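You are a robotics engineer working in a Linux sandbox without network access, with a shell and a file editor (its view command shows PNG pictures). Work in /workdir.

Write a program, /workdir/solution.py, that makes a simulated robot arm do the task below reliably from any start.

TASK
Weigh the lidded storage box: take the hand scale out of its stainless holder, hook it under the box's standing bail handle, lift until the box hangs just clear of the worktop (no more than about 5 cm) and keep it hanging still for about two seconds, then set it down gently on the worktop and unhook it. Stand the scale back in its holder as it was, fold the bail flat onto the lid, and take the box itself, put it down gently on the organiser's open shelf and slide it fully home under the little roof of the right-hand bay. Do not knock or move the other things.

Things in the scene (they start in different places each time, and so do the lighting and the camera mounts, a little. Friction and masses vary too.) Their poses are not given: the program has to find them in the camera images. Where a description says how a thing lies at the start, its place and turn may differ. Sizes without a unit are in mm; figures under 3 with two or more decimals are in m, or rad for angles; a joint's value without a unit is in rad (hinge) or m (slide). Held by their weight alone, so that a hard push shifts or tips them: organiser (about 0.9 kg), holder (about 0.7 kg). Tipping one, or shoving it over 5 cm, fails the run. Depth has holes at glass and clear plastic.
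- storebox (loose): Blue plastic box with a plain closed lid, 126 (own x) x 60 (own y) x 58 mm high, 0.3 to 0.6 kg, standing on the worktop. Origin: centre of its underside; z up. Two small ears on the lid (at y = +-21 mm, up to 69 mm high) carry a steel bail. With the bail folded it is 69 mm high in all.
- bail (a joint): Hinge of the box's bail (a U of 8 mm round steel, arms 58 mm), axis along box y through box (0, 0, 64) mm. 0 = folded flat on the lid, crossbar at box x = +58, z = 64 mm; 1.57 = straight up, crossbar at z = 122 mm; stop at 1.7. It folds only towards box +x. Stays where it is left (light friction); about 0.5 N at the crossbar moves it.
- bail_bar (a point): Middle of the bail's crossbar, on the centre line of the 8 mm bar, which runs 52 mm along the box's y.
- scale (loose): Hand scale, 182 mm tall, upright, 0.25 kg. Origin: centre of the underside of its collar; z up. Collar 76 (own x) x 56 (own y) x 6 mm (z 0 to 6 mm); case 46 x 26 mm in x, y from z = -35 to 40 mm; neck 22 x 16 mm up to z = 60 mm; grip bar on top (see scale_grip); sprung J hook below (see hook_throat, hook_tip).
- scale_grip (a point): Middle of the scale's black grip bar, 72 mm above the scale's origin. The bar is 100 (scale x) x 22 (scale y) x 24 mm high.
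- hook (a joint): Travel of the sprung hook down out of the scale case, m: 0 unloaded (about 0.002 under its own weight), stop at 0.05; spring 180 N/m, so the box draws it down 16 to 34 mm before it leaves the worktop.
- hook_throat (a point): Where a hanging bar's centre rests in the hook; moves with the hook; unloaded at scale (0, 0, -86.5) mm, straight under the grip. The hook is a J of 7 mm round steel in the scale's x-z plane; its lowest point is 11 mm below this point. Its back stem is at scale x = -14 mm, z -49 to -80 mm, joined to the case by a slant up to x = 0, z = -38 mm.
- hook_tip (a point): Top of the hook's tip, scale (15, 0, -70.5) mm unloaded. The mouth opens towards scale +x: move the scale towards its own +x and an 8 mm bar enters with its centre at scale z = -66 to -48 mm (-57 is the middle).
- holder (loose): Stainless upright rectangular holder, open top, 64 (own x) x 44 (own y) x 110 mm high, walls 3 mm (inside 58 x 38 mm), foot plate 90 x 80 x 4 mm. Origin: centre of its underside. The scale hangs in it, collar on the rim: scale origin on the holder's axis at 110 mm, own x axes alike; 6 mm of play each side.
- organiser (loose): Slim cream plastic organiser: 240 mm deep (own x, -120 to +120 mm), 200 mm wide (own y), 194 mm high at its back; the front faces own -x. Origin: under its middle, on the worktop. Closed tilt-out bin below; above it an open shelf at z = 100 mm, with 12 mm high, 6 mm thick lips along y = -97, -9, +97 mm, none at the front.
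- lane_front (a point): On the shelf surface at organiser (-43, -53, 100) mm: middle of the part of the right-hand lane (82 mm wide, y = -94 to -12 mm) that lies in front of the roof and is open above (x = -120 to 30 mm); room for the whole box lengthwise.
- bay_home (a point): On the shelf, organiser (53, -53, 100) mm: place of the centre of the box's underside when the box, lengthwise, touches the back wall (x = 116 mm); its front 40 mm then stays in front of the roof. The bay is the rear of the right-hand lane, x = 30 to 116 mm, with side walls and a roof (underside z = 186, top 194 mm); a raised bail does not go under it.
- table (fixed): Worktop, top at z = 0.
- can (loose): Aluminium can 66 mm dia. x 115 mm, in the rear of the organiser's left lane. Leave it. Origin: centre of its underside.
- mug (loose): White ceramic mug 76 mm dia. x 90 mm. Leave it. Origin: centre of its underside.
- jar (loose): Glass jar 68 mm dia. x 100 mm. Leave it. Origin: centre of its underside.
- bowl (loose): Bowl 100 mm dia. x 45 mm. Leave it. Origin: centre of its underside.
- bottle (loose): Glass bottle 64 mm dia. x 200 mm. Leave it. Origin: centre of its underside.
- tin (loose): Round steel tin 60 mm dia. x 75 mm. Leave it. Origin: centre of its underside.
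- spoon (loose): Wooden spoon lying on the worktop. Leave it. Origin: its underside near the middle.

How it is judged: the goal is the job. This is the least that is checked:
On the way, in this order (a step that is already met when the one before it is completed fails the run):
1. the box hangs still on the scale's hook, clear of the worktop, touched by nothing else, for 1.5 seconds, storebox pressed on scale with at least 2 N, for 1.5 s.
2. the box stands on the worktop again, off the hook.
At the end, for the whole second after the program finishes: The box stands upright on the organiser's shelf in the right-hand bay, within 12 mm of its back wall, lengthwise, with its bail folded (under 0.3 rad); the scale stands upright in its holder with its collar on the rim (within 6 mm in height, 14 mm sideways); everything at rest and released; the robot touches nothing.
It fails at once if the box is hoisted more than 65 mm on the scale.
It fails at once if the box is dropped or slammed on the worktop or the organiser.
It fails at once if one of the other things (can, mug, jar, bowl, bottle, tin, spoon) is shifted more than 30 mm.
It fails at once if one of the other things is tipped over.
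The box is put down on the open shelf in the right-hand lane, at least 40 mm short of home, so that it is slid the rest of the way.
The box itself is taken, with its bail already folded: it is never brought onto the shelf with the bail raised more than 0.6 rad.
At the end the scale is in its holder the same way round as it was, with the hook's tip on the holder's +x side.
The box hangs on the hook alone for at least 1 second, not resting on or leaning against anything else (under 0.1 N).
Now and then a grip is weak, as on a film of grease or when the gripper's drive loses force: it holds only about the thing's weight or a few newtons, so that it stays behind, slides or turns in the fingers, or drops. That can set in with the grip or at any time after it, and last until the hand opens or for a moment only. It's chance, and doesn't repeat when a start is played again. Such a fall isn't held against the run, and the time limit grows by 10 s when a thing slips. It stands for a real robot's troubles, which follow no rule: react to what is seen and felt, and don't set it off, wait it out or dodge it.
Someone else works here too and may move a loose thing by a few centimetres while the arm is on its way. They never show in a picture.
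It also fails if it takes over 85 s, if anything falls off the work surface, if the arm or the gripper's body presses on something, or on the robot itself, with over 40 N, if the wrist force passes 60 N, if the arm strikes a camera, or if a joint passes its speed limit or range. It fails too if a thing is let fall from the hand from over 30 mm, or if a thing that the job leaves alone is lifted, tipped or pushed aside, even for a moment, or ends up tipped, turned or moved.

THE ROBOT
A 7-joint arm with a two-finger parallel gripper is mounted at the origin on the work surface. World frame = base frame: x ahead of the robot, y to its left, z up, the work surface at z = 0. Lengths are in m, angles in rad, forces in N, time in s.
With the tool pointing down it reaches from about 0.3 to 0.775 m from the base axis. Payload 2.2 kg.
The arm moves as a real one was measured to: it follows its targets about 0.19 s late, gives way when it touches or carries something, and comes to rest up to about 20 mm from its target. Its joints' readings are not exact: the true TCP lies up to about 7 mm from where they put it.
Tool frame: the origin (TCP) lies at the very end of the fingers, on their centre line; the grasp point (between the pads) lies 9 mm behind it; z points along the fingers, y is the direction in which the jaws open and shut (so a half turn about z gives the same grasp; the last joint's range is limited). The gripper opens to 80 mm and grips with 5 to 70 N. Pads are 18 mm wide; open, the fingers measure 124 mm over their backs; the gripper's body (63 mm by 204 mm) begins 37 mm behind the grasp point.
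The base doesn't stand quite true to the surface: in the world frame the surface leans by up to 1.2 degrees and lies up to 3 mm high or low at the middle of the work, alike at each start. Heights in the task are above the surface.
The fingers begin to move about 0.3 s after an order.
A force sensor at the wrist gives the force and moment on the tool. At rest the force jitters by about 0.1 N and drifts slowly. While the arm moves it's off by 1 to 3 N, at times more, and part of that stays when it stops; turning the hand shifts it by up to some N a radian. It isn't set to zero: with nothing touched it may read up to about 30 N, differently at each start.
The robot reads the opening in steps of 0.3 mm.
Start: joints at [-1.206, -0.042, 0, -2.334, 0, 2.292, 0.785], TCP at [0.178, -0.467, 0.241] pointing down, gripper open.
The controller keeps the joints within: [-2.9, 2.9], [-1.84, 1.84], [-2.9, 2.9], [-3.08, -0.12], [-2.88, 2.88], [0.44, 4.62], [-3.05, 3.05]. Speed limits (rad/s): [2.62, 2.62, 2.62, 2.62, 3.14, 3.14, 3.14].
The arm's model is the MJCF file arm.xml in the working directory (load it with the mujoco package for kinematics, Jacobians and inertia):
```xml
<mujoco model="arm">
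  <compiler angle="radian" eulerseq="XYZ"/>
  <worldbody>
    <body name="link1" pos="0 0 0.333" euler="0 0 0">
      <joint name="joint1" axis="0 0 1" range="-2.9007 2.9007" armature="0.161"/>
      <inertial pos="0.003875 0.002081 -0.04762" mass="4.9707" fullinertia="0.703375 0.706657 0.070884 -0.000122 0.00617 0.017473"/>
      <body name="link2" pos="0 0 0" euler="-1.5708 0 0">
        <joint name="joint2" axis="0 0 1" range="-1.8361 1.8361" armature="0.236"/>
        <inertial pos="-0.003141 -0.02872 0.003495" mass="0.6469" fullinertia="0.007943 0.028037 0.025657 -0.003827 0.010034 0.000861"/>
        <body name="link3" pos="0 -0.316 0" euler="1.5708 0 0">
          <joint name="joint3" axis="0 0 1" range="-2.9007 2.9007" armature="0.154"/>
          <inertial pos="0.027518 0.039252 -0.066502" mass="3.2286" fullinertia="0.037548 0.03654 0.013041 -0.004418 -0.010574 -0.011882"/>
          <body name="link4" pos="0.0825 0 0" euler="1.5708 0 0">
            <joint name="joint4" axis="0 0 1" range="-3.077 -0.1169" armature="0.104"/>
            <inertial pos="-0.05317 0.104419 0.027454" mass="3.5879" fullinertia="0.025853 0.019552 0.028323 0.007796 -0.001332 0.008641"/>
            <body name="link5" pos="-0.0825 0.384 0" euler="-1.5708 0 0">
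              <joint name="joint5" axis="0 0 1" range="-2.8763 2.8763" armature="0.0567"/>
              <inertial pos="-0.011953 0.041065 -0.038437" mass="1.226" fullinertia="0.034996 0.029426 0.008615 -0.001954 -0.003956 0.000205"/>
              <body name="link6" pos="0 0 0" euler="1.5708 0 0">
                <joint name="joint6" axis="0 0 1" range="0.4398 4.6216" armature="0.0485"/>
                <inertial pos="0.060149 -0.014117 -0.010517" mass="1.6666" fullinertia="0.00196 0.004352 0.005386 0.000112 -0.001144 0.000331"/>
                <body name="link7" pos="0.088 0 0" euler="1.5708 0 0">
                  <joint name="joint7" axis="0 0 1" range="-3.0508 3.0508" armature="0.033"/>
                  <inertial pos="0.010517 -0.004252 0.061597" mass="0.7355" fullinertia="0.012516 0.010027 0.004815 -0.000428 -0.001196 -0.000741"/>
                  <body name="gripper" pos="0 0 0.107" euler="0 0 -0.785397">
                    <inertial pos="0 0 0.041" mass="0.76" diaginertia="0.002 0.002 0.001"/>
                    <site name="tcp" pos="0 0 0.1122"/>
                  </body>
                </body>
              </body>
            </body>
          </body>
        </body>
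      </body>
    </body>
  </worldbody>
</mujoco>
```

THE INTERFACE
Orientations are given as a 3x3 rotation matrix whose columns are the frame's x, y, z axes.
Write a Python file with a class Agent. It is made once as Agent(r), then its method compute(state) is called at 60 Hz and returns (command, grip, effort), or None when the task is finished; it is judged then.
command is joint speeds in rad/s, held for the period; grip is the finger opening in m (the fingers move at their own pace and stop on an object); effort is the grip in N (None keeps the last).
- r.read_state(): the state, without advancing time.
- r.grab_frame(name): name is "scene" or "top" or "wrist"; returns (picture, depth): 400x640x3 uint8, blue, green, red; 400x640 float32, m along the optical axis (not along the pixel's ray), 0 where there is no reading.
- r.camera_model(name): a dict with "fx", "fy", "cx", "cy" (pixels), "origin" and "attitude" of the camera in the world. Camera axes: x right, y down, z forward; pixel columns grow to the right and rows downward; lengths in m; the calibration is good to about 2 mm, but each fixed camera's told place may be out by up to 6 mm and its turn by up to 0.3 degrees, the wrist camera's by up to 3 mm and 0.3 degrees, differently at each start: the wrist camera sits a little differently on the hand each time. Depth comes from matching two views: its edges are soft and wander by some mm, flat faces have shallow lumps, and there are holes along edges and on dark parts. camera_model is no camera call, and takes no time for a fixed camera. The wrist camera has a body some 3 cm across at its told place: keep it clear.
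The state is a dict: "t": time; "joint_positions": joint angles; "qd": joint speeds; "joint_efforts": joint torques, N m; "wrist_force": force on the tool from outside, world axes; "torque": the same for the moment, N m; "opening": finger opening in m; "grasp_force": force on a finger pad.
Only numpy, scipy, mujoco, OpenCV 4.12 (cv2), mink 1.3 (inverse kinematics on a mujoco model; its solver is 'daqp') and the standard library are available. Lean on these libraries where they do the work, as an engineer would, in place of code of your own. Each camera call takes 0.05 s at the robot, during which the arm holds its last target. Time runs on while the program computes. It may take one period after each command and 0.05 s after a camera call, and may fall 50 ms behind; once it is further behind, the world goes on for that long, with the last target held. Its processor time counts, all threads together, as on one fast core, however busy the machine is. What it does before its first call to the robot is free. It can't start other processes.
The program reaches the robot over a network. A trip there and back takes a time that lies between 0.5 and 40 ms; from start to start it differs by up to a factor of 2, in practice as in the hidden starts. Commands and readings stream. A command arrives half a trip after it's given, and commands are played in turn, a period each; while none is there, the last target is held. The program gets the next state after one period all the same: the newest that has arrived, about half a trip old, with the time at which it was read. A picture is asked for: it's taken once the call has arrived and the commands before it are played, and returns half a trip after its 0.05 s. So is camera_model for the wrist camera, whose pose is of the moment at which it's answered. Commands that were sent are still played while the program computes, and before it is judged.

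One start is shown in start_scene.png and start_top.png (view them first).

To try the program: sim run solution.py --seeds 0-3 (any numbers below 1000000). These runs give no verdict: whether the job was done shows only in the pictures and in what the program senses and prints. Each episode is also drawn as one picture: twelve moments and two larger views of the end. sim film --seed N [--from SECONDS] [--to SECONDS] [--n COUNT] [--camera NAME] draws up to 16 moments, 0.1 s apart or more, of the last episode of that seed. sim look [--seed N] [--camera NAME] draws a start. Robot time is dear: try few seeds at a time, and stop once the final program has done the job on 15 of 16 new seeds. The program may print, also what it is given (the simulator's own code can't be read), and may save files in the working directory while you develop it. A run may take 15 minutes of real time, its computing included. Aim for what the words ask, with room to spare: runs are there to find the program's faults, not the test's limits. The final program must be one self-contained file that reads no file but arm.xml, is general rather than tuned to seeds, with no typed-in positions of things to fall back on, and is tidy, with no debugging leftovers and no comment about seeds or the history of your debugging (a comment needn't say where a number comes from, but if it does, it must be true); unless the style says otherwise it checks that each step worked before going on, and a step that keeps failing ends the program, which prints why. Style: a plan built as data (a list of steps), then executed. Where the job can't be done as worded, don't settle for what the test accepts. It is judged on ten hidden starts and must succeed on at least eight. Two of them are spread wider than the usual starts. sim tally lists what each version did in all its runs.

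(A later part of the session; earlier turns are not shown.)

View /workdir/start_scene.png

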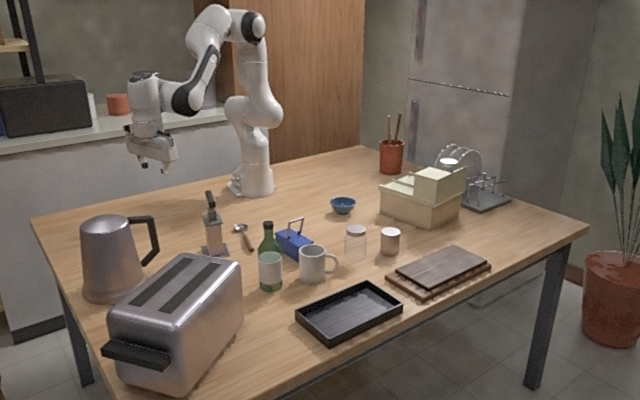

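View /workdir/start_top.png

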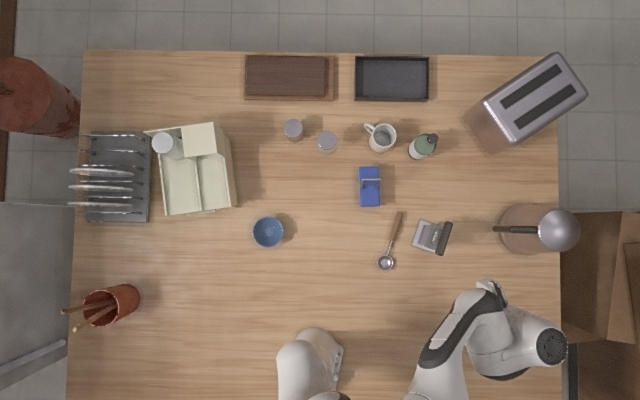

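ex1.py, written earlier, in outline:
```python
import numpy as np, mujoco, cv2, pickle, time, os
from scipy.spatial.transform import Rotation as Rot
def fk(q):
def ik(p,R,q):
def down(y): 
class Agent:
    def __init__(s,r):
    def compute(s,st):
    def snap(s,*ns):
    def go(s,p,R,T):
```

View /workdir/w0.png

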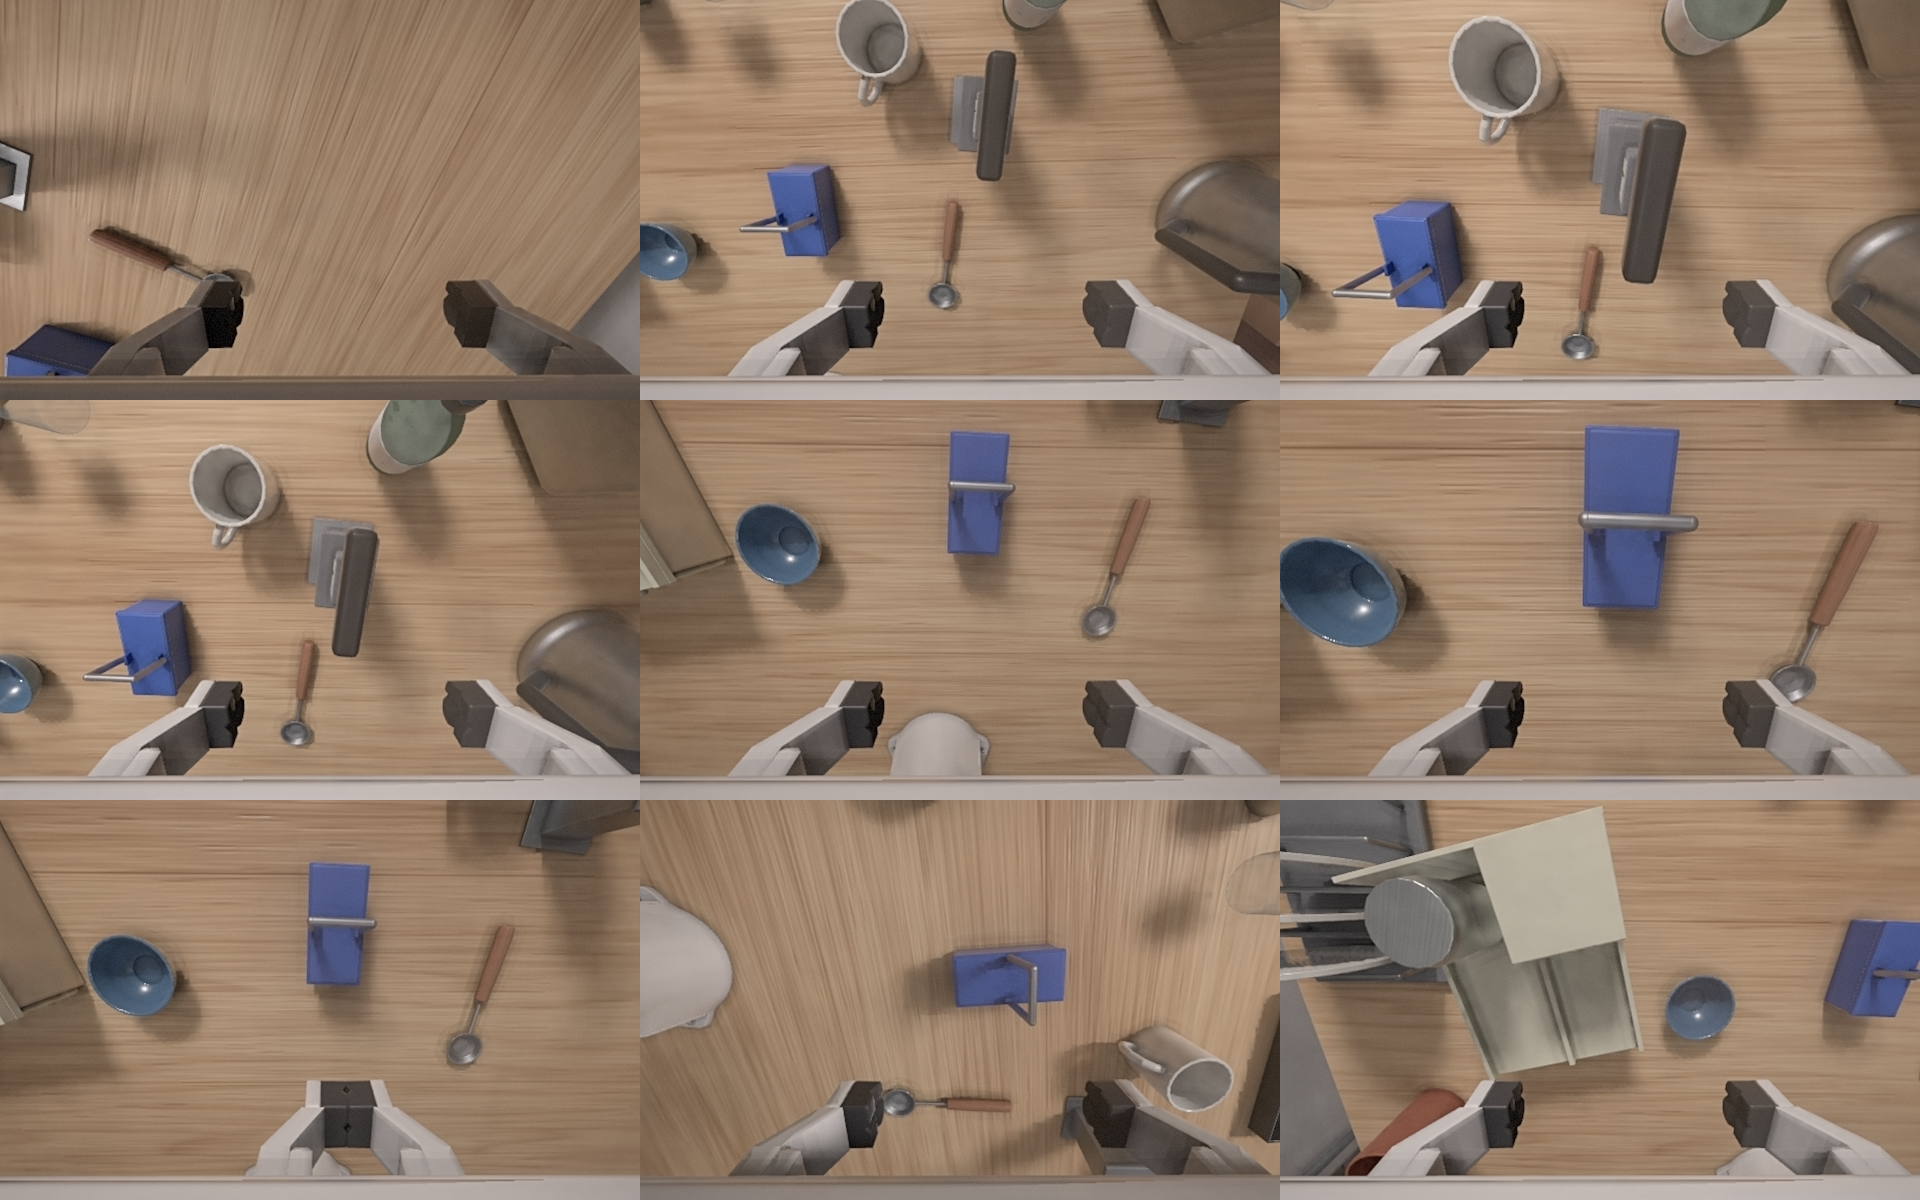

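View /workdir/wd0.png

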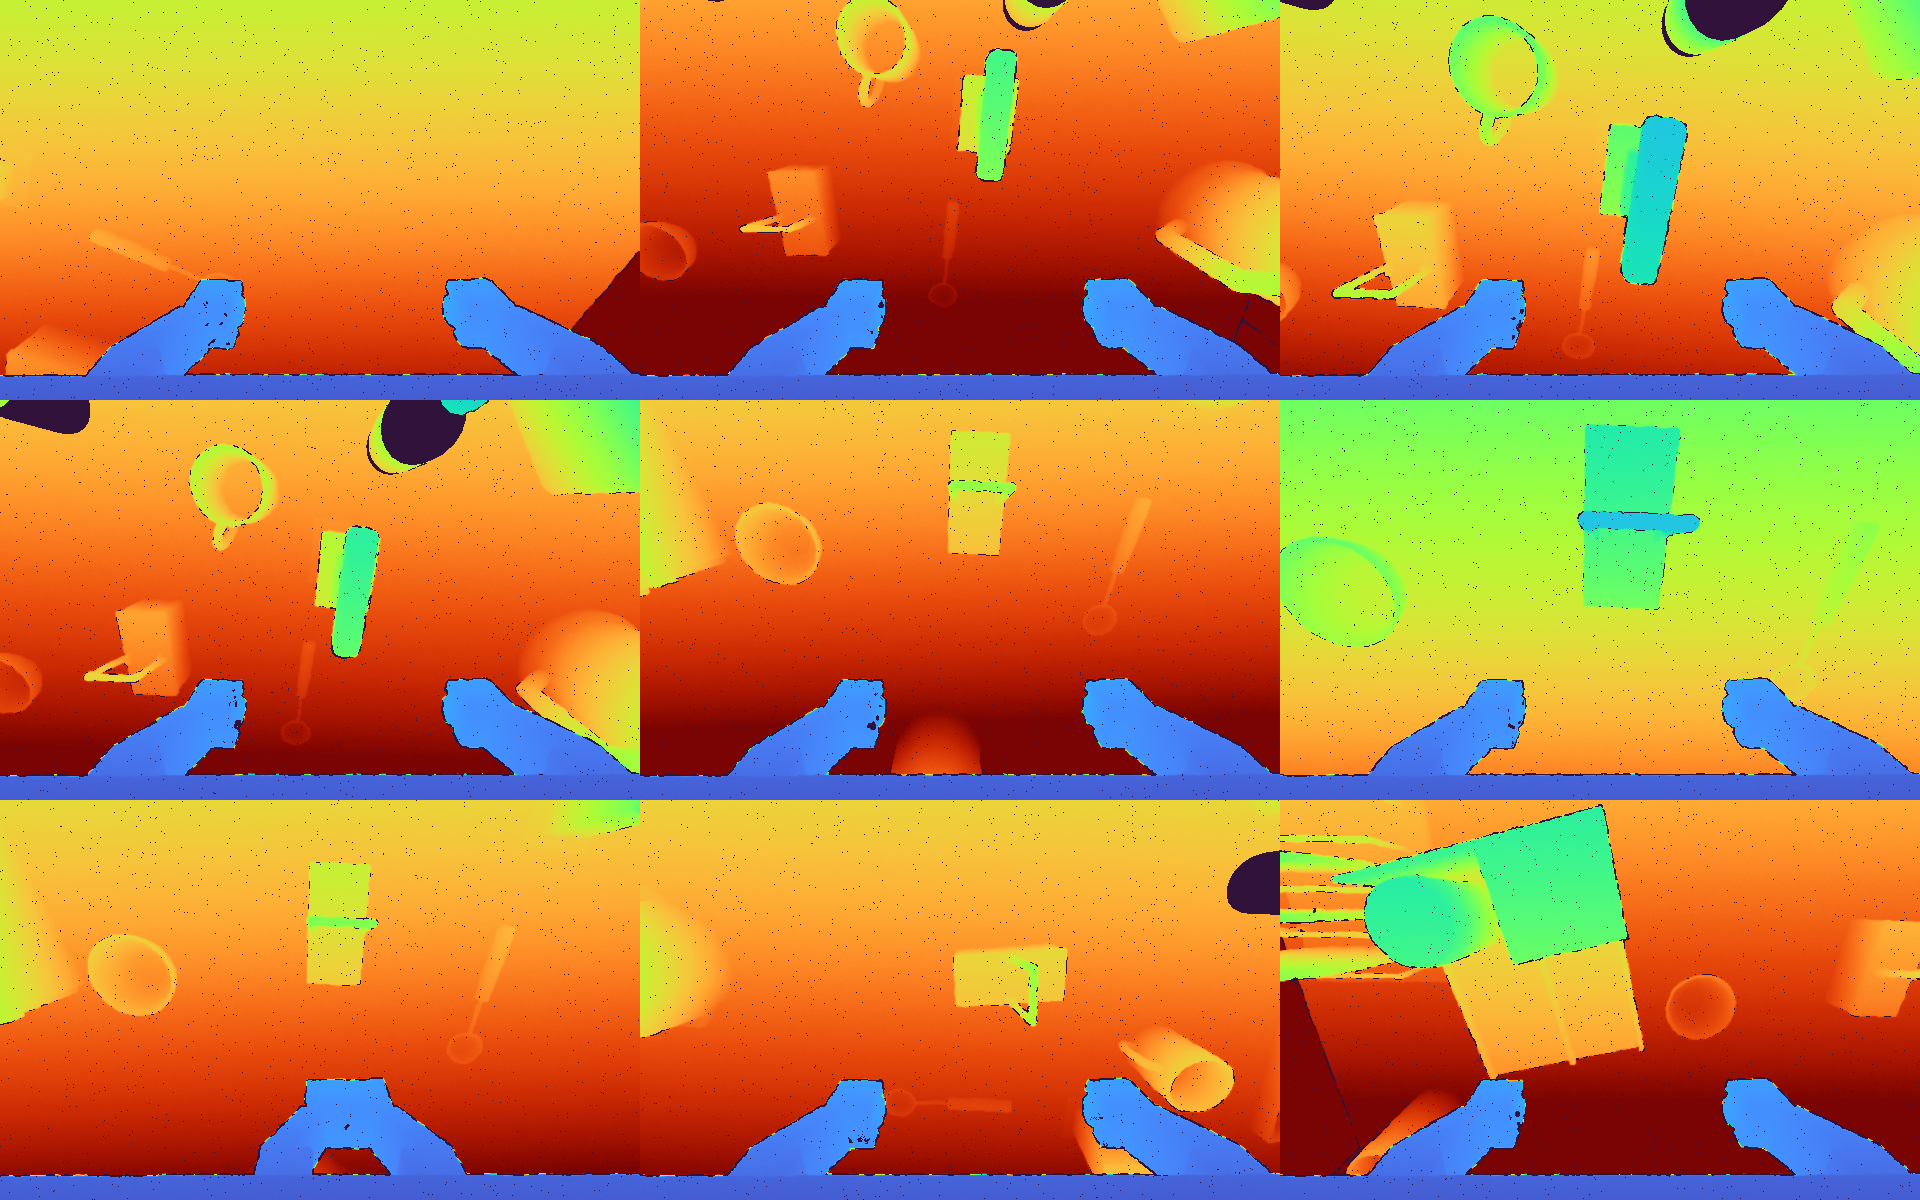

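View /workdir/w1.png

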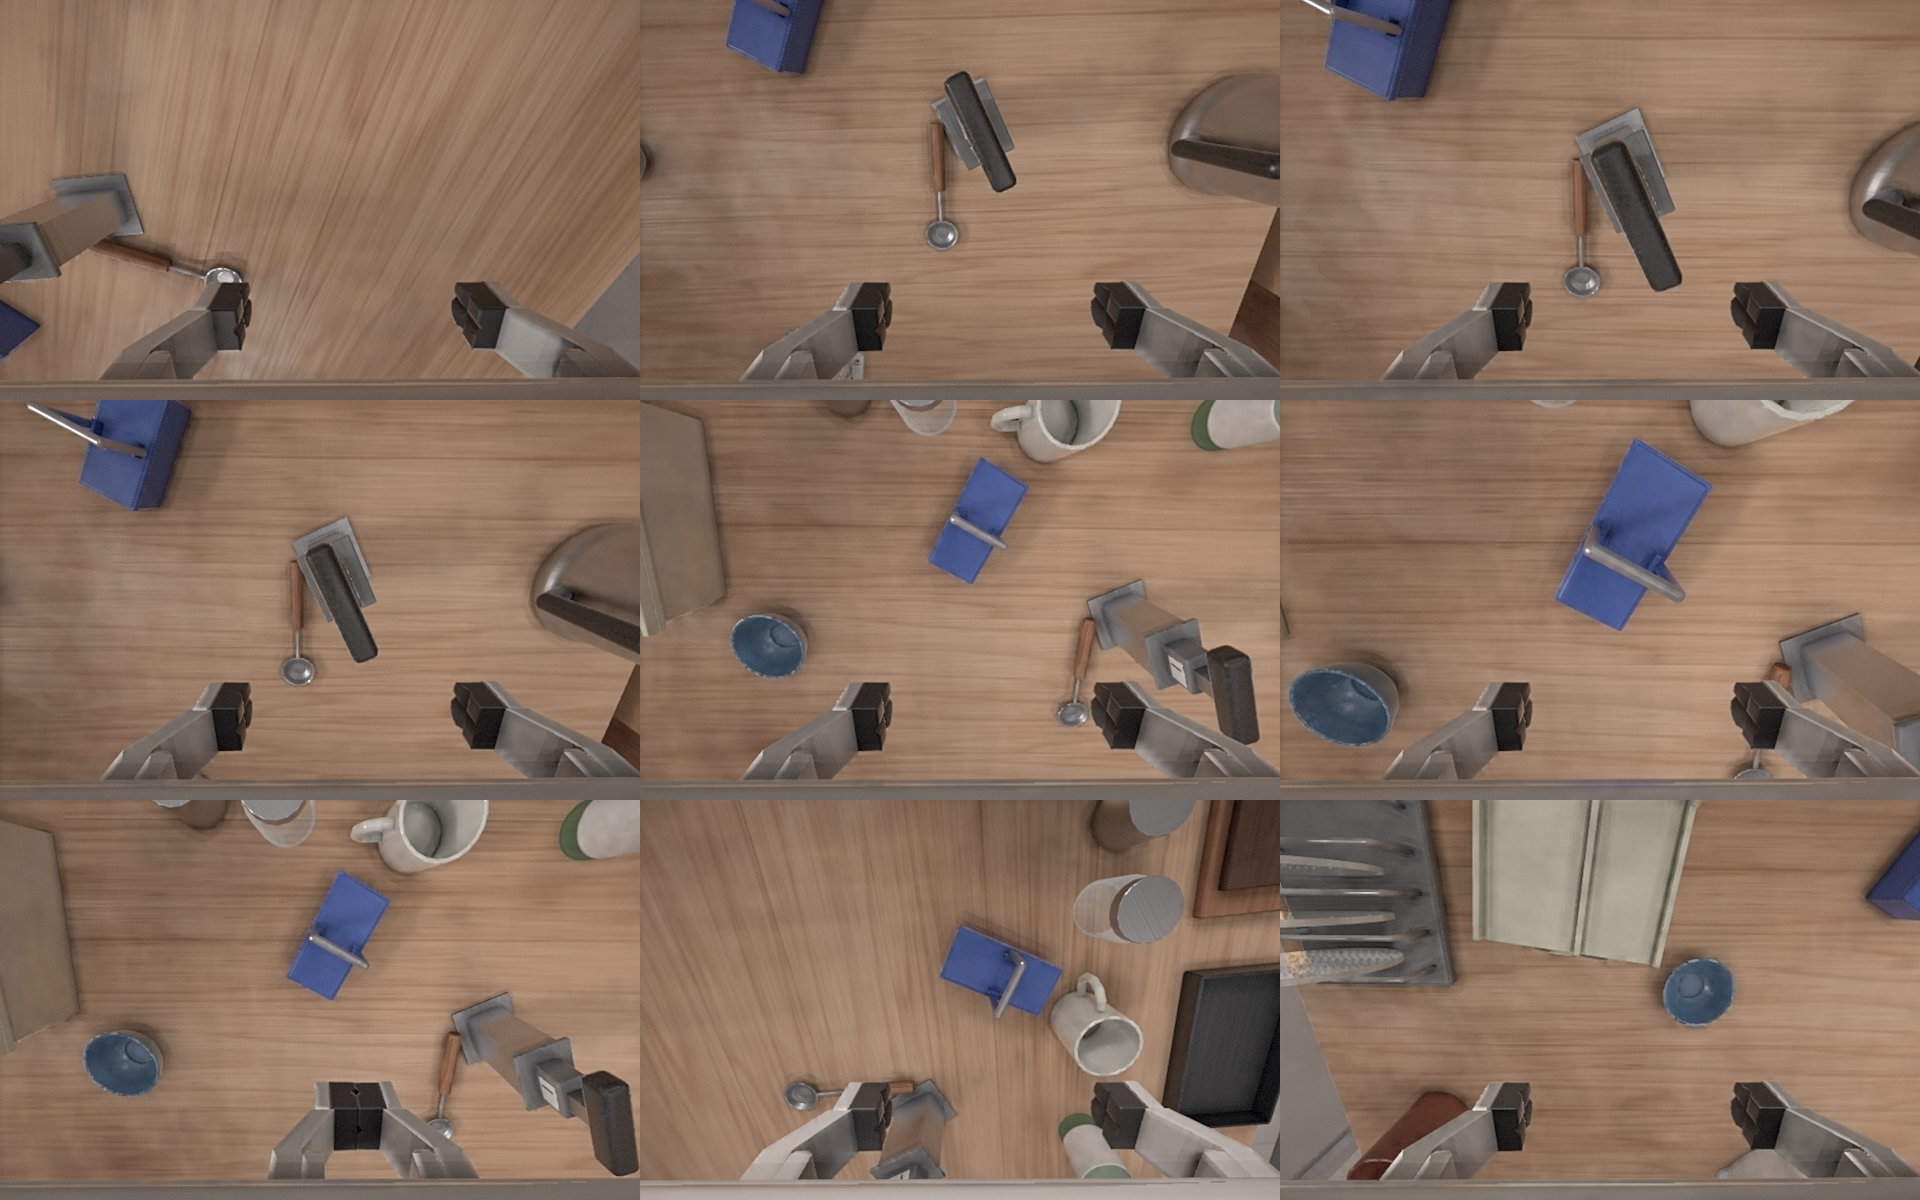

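```bash
cd /workdir; cat > an2.py <<'E'
import pickle,numpy as np,cv2
from ex1 import *
np.set_printoptions(precision=3,suppress=True,linewidth=200)
for k in (0,1):
    log,fr=pickle.load(open(f'd/ex1_{k}.pkl','rb'))
    t=np.array([s['t'] for s,_ in log]);q=np.array([s['joint_positions'] for s,_ in log]);qd=np.array([s['qd'] for s,_ in log]);tau=np.array([s['joint_efforts'] for s,_ in log]);qt=np.array([a for _,a in log])
    print(np.diff(t)[:40], log[50][0])
    G=[];Js=[];Ms=[]
    for a,b in zip(q,qd):
        d.qpos[:]=a;d.qvel[:]=b;mujoco.mj_forward(m,d);G.append(d.qfrc_bias.copy());Js.append(fk(a)[2]);
        M=np.zeros((7,7))
        for j in range(7): mujoco.mj_mulM(m,d,M[j],np.eye(7)[j])
        Ms.append(M)
    G=np.array(G);Js=np.array(Js);Ms=np.array(Ms)
    from scipy.signal import savgol_filter as sg
    qdd=sg(qd,7,2,deriv=1,delta=1/60,axis=0)
    y=tau-G
    for sh in (1,2,3,4,5):
        e=np.roll(qt,sh,0)-q
        A=[]
        for v in (e,-qd):
            for j in range(7): A.append(v*np.eye(7)[j])
            for sl in (slice(0,3),slice(3,6)): A.append(np.einsum('nij,nik,nk->nj',Js[:,sl],Js[:,sl],v))
        for j in range(7): A.append(e*0+np.eye(7)[j])
        A=np.array(A)[:,10:].reshape(len(A),-1).T
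        x,*_=np.linalg.lstsq(A,y[10:].ravel(),rcond=None);print(sh,x,np.std(A@x-y[10:].ravel()))
    res=y-np.einsum('nij,nj->ni',Ms,qdd)
    for j in range(7):
        k_=abs(qd[:,j])>.02
        A=np.c_[np.sign(qd[k_,j]),qd[k_,j],np.ones(k_.sum())];x=np.linalg.lstsq(A,res[k_,j],rcond=None)[0];print(j,x,np.std(A@x-res[k_,j]))
    print(np.std(q[170:178],0)*1e3,np.std(qd[170:178],0),np.std(tau[170:178],0))
ims=[]
for k in (0,1):
    log,fr=pickle.load(open(f'd/ex1_{k}.pkl','rb'))
    im=fr[1][1]; ims.append(cv2.resize(im[150:310,150:370],None,fx=4,fy=4,interpolation=cv2.INTER_CUBIC))
    dp=fr[1][2][150:310,150:370]; ims.append(cv2.resize(cv2.applyColorMap(np.uint8(np.clip((dp-1.2)/.8,0,1)*255),cv2.COLORMAP_TURBO),None,fx=4,fy=4,interpolation=0))
cv2.imwrite('m.png',np.vstack([np.hstack(ims[:2]),np.hstack(ims[2:])]))
E
python3 an2.py
```

View /workdir/m.png

```text
[0.225 0.017 0.017 0.017 0.017 0.017 0.017 0.017 0.017 0.017 0.017 0.017 0.017 0.017 0.017 0.017 0.017 0.017 0.017 0.017 0.017 0.017 0.017 0.017 0.017 0.017 0.017 0.017 0.017 0.017 0.017 0.017 0.017
 0.017 0.017 0.017 0.017 0.017 0.017 0.017] {'t': 1.0417, 'joint_positions': array([-1.097, -0.026,  0.011, -2.282, -0.   ,  2.274,  0.697]), 'qd': array([ 0.43 ,  0.08 ,  0.055,  0.276, -0.   , -0.181, -0.347]), 'joint_efforts': array([  1.585, -27.95 ,   1.45 ,  22.79 ,   0.422,   1.471,  -0.434]), 'wrist_force': array([ 0.067, -5.205, -0.908]), 'torque': array([ 0.017,  0.085, -0.008]), 'grasp_force': 0.0, 'opening': 0.080004}
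1 [ 34.03   30.022  56.526  12.924  43.263  23.313   9.128 165.592   3.941   7.826   6.47   12.838   3.779   7.097   3.6     1.616  24.937   0.898  -0.047  -0.83   -0.099   0.636   0.041  -0.006
   0.045] 0.2709585658358463
2 [ 37.195  32.175  56.798  14.354  42.892  24.965  10.91  190.827   4.274   7.818   6.704  12.024   4.152   6.395   3.695   1.821  26.941   0.91   -0.066  -0.802  -0.099   0.604   0.036   0.022
   0.015] 0.24913135216490184
3 [ 40.256  34.492  56.855  15.815  42.343  26.498  12.672 219.631   4.674   7.661   6.918  11.051   4.505   5.593   3.705   1.966  28.799   0.92   -0.084  -0.772  -0.098   0.571   0.03    0.05
  -0.015] 0.22703868775130812
4 [ 42.969  36.978  56.769  17.239  41.605  27.848  14.218 251.452   5.155   7.321   7.103   9.923   4.815   4.707   3.621   2.02   30.266   0.927  -0.101  -0.74   -0.097   0.536   0.024   0.074
  -0.042] 0.20691296315454358
5 [ 45.057  39.618  56.642  18.543  40.689  28.96   15.349 284.948   5.718   6.778   7.244   8.659   5.055   3.763   3.438   1.963  31.019   0.926  -0.115  -0.707  -0.095   0.504   0.017   0.096
  -0.064] 0.19248118873835066
0 [ 0.265 -0.405  0.265] 0.06043509658141624
1 [ 0.996  0.089 -1.378] 0.33714443887561574
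2 [ 0.657  0.166 -0.266] 0.06785660146171413
3 [ 0.984 -0.209  0.455] 0.10910185694072763
4 [ 0.828 -0.921  0.066] 0.030986900826805306
5 [ 0.819  0.07  -0.063] 0.03552690989440656
6 [ 0.452 -0.04   0.012] 0.013334680797676714
[0.002 0.002 0.001 0.002 0.002 0.003 0.002] [0.    0.    0.001 0.001 0.    0.001 0.001] [0.004 0.003 0.002 0.002 0.003 0.003 0.003]
[0.225 0.017 0.017 0.017 0.017 0.017 0.017 0.017 0.017 0.017 0.017 0.017 0.017 0.017 0.017 0.017 0.017 0.017 0.017 0.017 0.017 0.017 0.017 0.017 0.017 0.017 0.017 0.017 0.017 0.017 0.017 0.017 0.017
 0.017 0.017 0.017 0.017 0.017 0.017 0.017] {'t': 1.0417, 'joint_positions': array([-1.116, -0.041,  0.006, -2.32 , -0.   ,  2.284,  0.672]), 'qd': array([ 0.358, -0.061,  0.033,  0.078,  0.   , -0.129, -0.441]), 'joint_efforts': array([  1.309, -30.258,   1.186,  22.617,   0.557,   1.441,  -0.446]), 'wrist_force': array([ 1.205,  5.744, -8.813]), 'torque': array([0.13 , 0.093, 0.04 ]), 'grasp_force': 0.0, 'opening': 0.080004}
1 [ 31.416  36.121  87.066  27.655  31.075  18.875   7.48  160.893   6.559   7.16    6.209  15.427   1.666 -10.477   2.539   1.328  24.832   1.387  -0.022  -1.095  -0.074   0.576  -0.006  -0.059
   0.049] 0.21405140305969714
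2 [ 35.424  37.477  83.968  26.845  31.087  20.161   9.119 184.957   7.092   7.366   6.453  13.704   1.639 -10.74    2.674   1.523  26.641   1.407  -0.038  -1.043  -0.078   0.568  -0.012  -0.025
   0.02 ] 0.18954275365052534
3 [ 40.263  38.832  80.859  25.812  31.144  21.325  10.802 211.819   7.518   7.549   6.696  11.81    1.611 -10.949   2.736   1.673  28.202   1.387  -0.06   -0.984  -0.084   0.558  -0.017   0.005
  -0.009] 0.1641446698524472
4 [ 45.884  40.159  78.165  24.56   31.256  22.326  12.356 241.099   7.803   7.657   6.929   9.746   1.579 -11.031   2.715   1.746  29.327   1.327  -0.087  -0.92   -0.095   0.546  -0.022   0.031
  -0.035] 0.1401027903351033
5 [ 51.996  41.417  76.398  23.136  31.419  23.124  13.597 271.874   7.952   7.616   7.133   7.532   1.54  -10.923   2.607   1.722  29.774   1.233  -0.117  -0.852  -0.108   0.531  -0.025   0.052
  -0.054] 0.12195224906577126
0 [ 0.785 -0.46  -0.248] 0.03977988371195342
1 [ 0.994  0.264 -1.469] 0.14727786297847598
2 [ 0.235 -1.472  0.235] 0.029089794814993616
3 [ 1.034 -1.543  0.456] 0.09116055824324702
4 [0. 0. 0.] nan
5 [ 0.805  0.137 -0.064] 0.03594376521117561
6 [ 0.454 -0.038  0.012] 0.011732041976724308
[0.001 0.002 0.003 0.002 0.001 0.002 0.003] [0.    0.    0.001 0.001 0.    0.001 0.001] [0.003 0.002 0.003 0.002 0.004 0.003 0.003]
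numpy/_core/_methods.py:222: RuntimeWarning: Degrees of freedom <= 0 for slice
  ret = _var(a, axis=axis, dtype=dtype, out=out, ddof=ddof,
numpy/_core/_methods.py:180: RuntimeWarning: invalid value encountered in divide
  arrmean = um.true_divide(arrmean, div, out=arrmean,
numpy/_core/_methods.py:214: RuntimeWarning: invalid value encountered in scalar divide
  ret = ret.dtype.type(ret / rcount)
```

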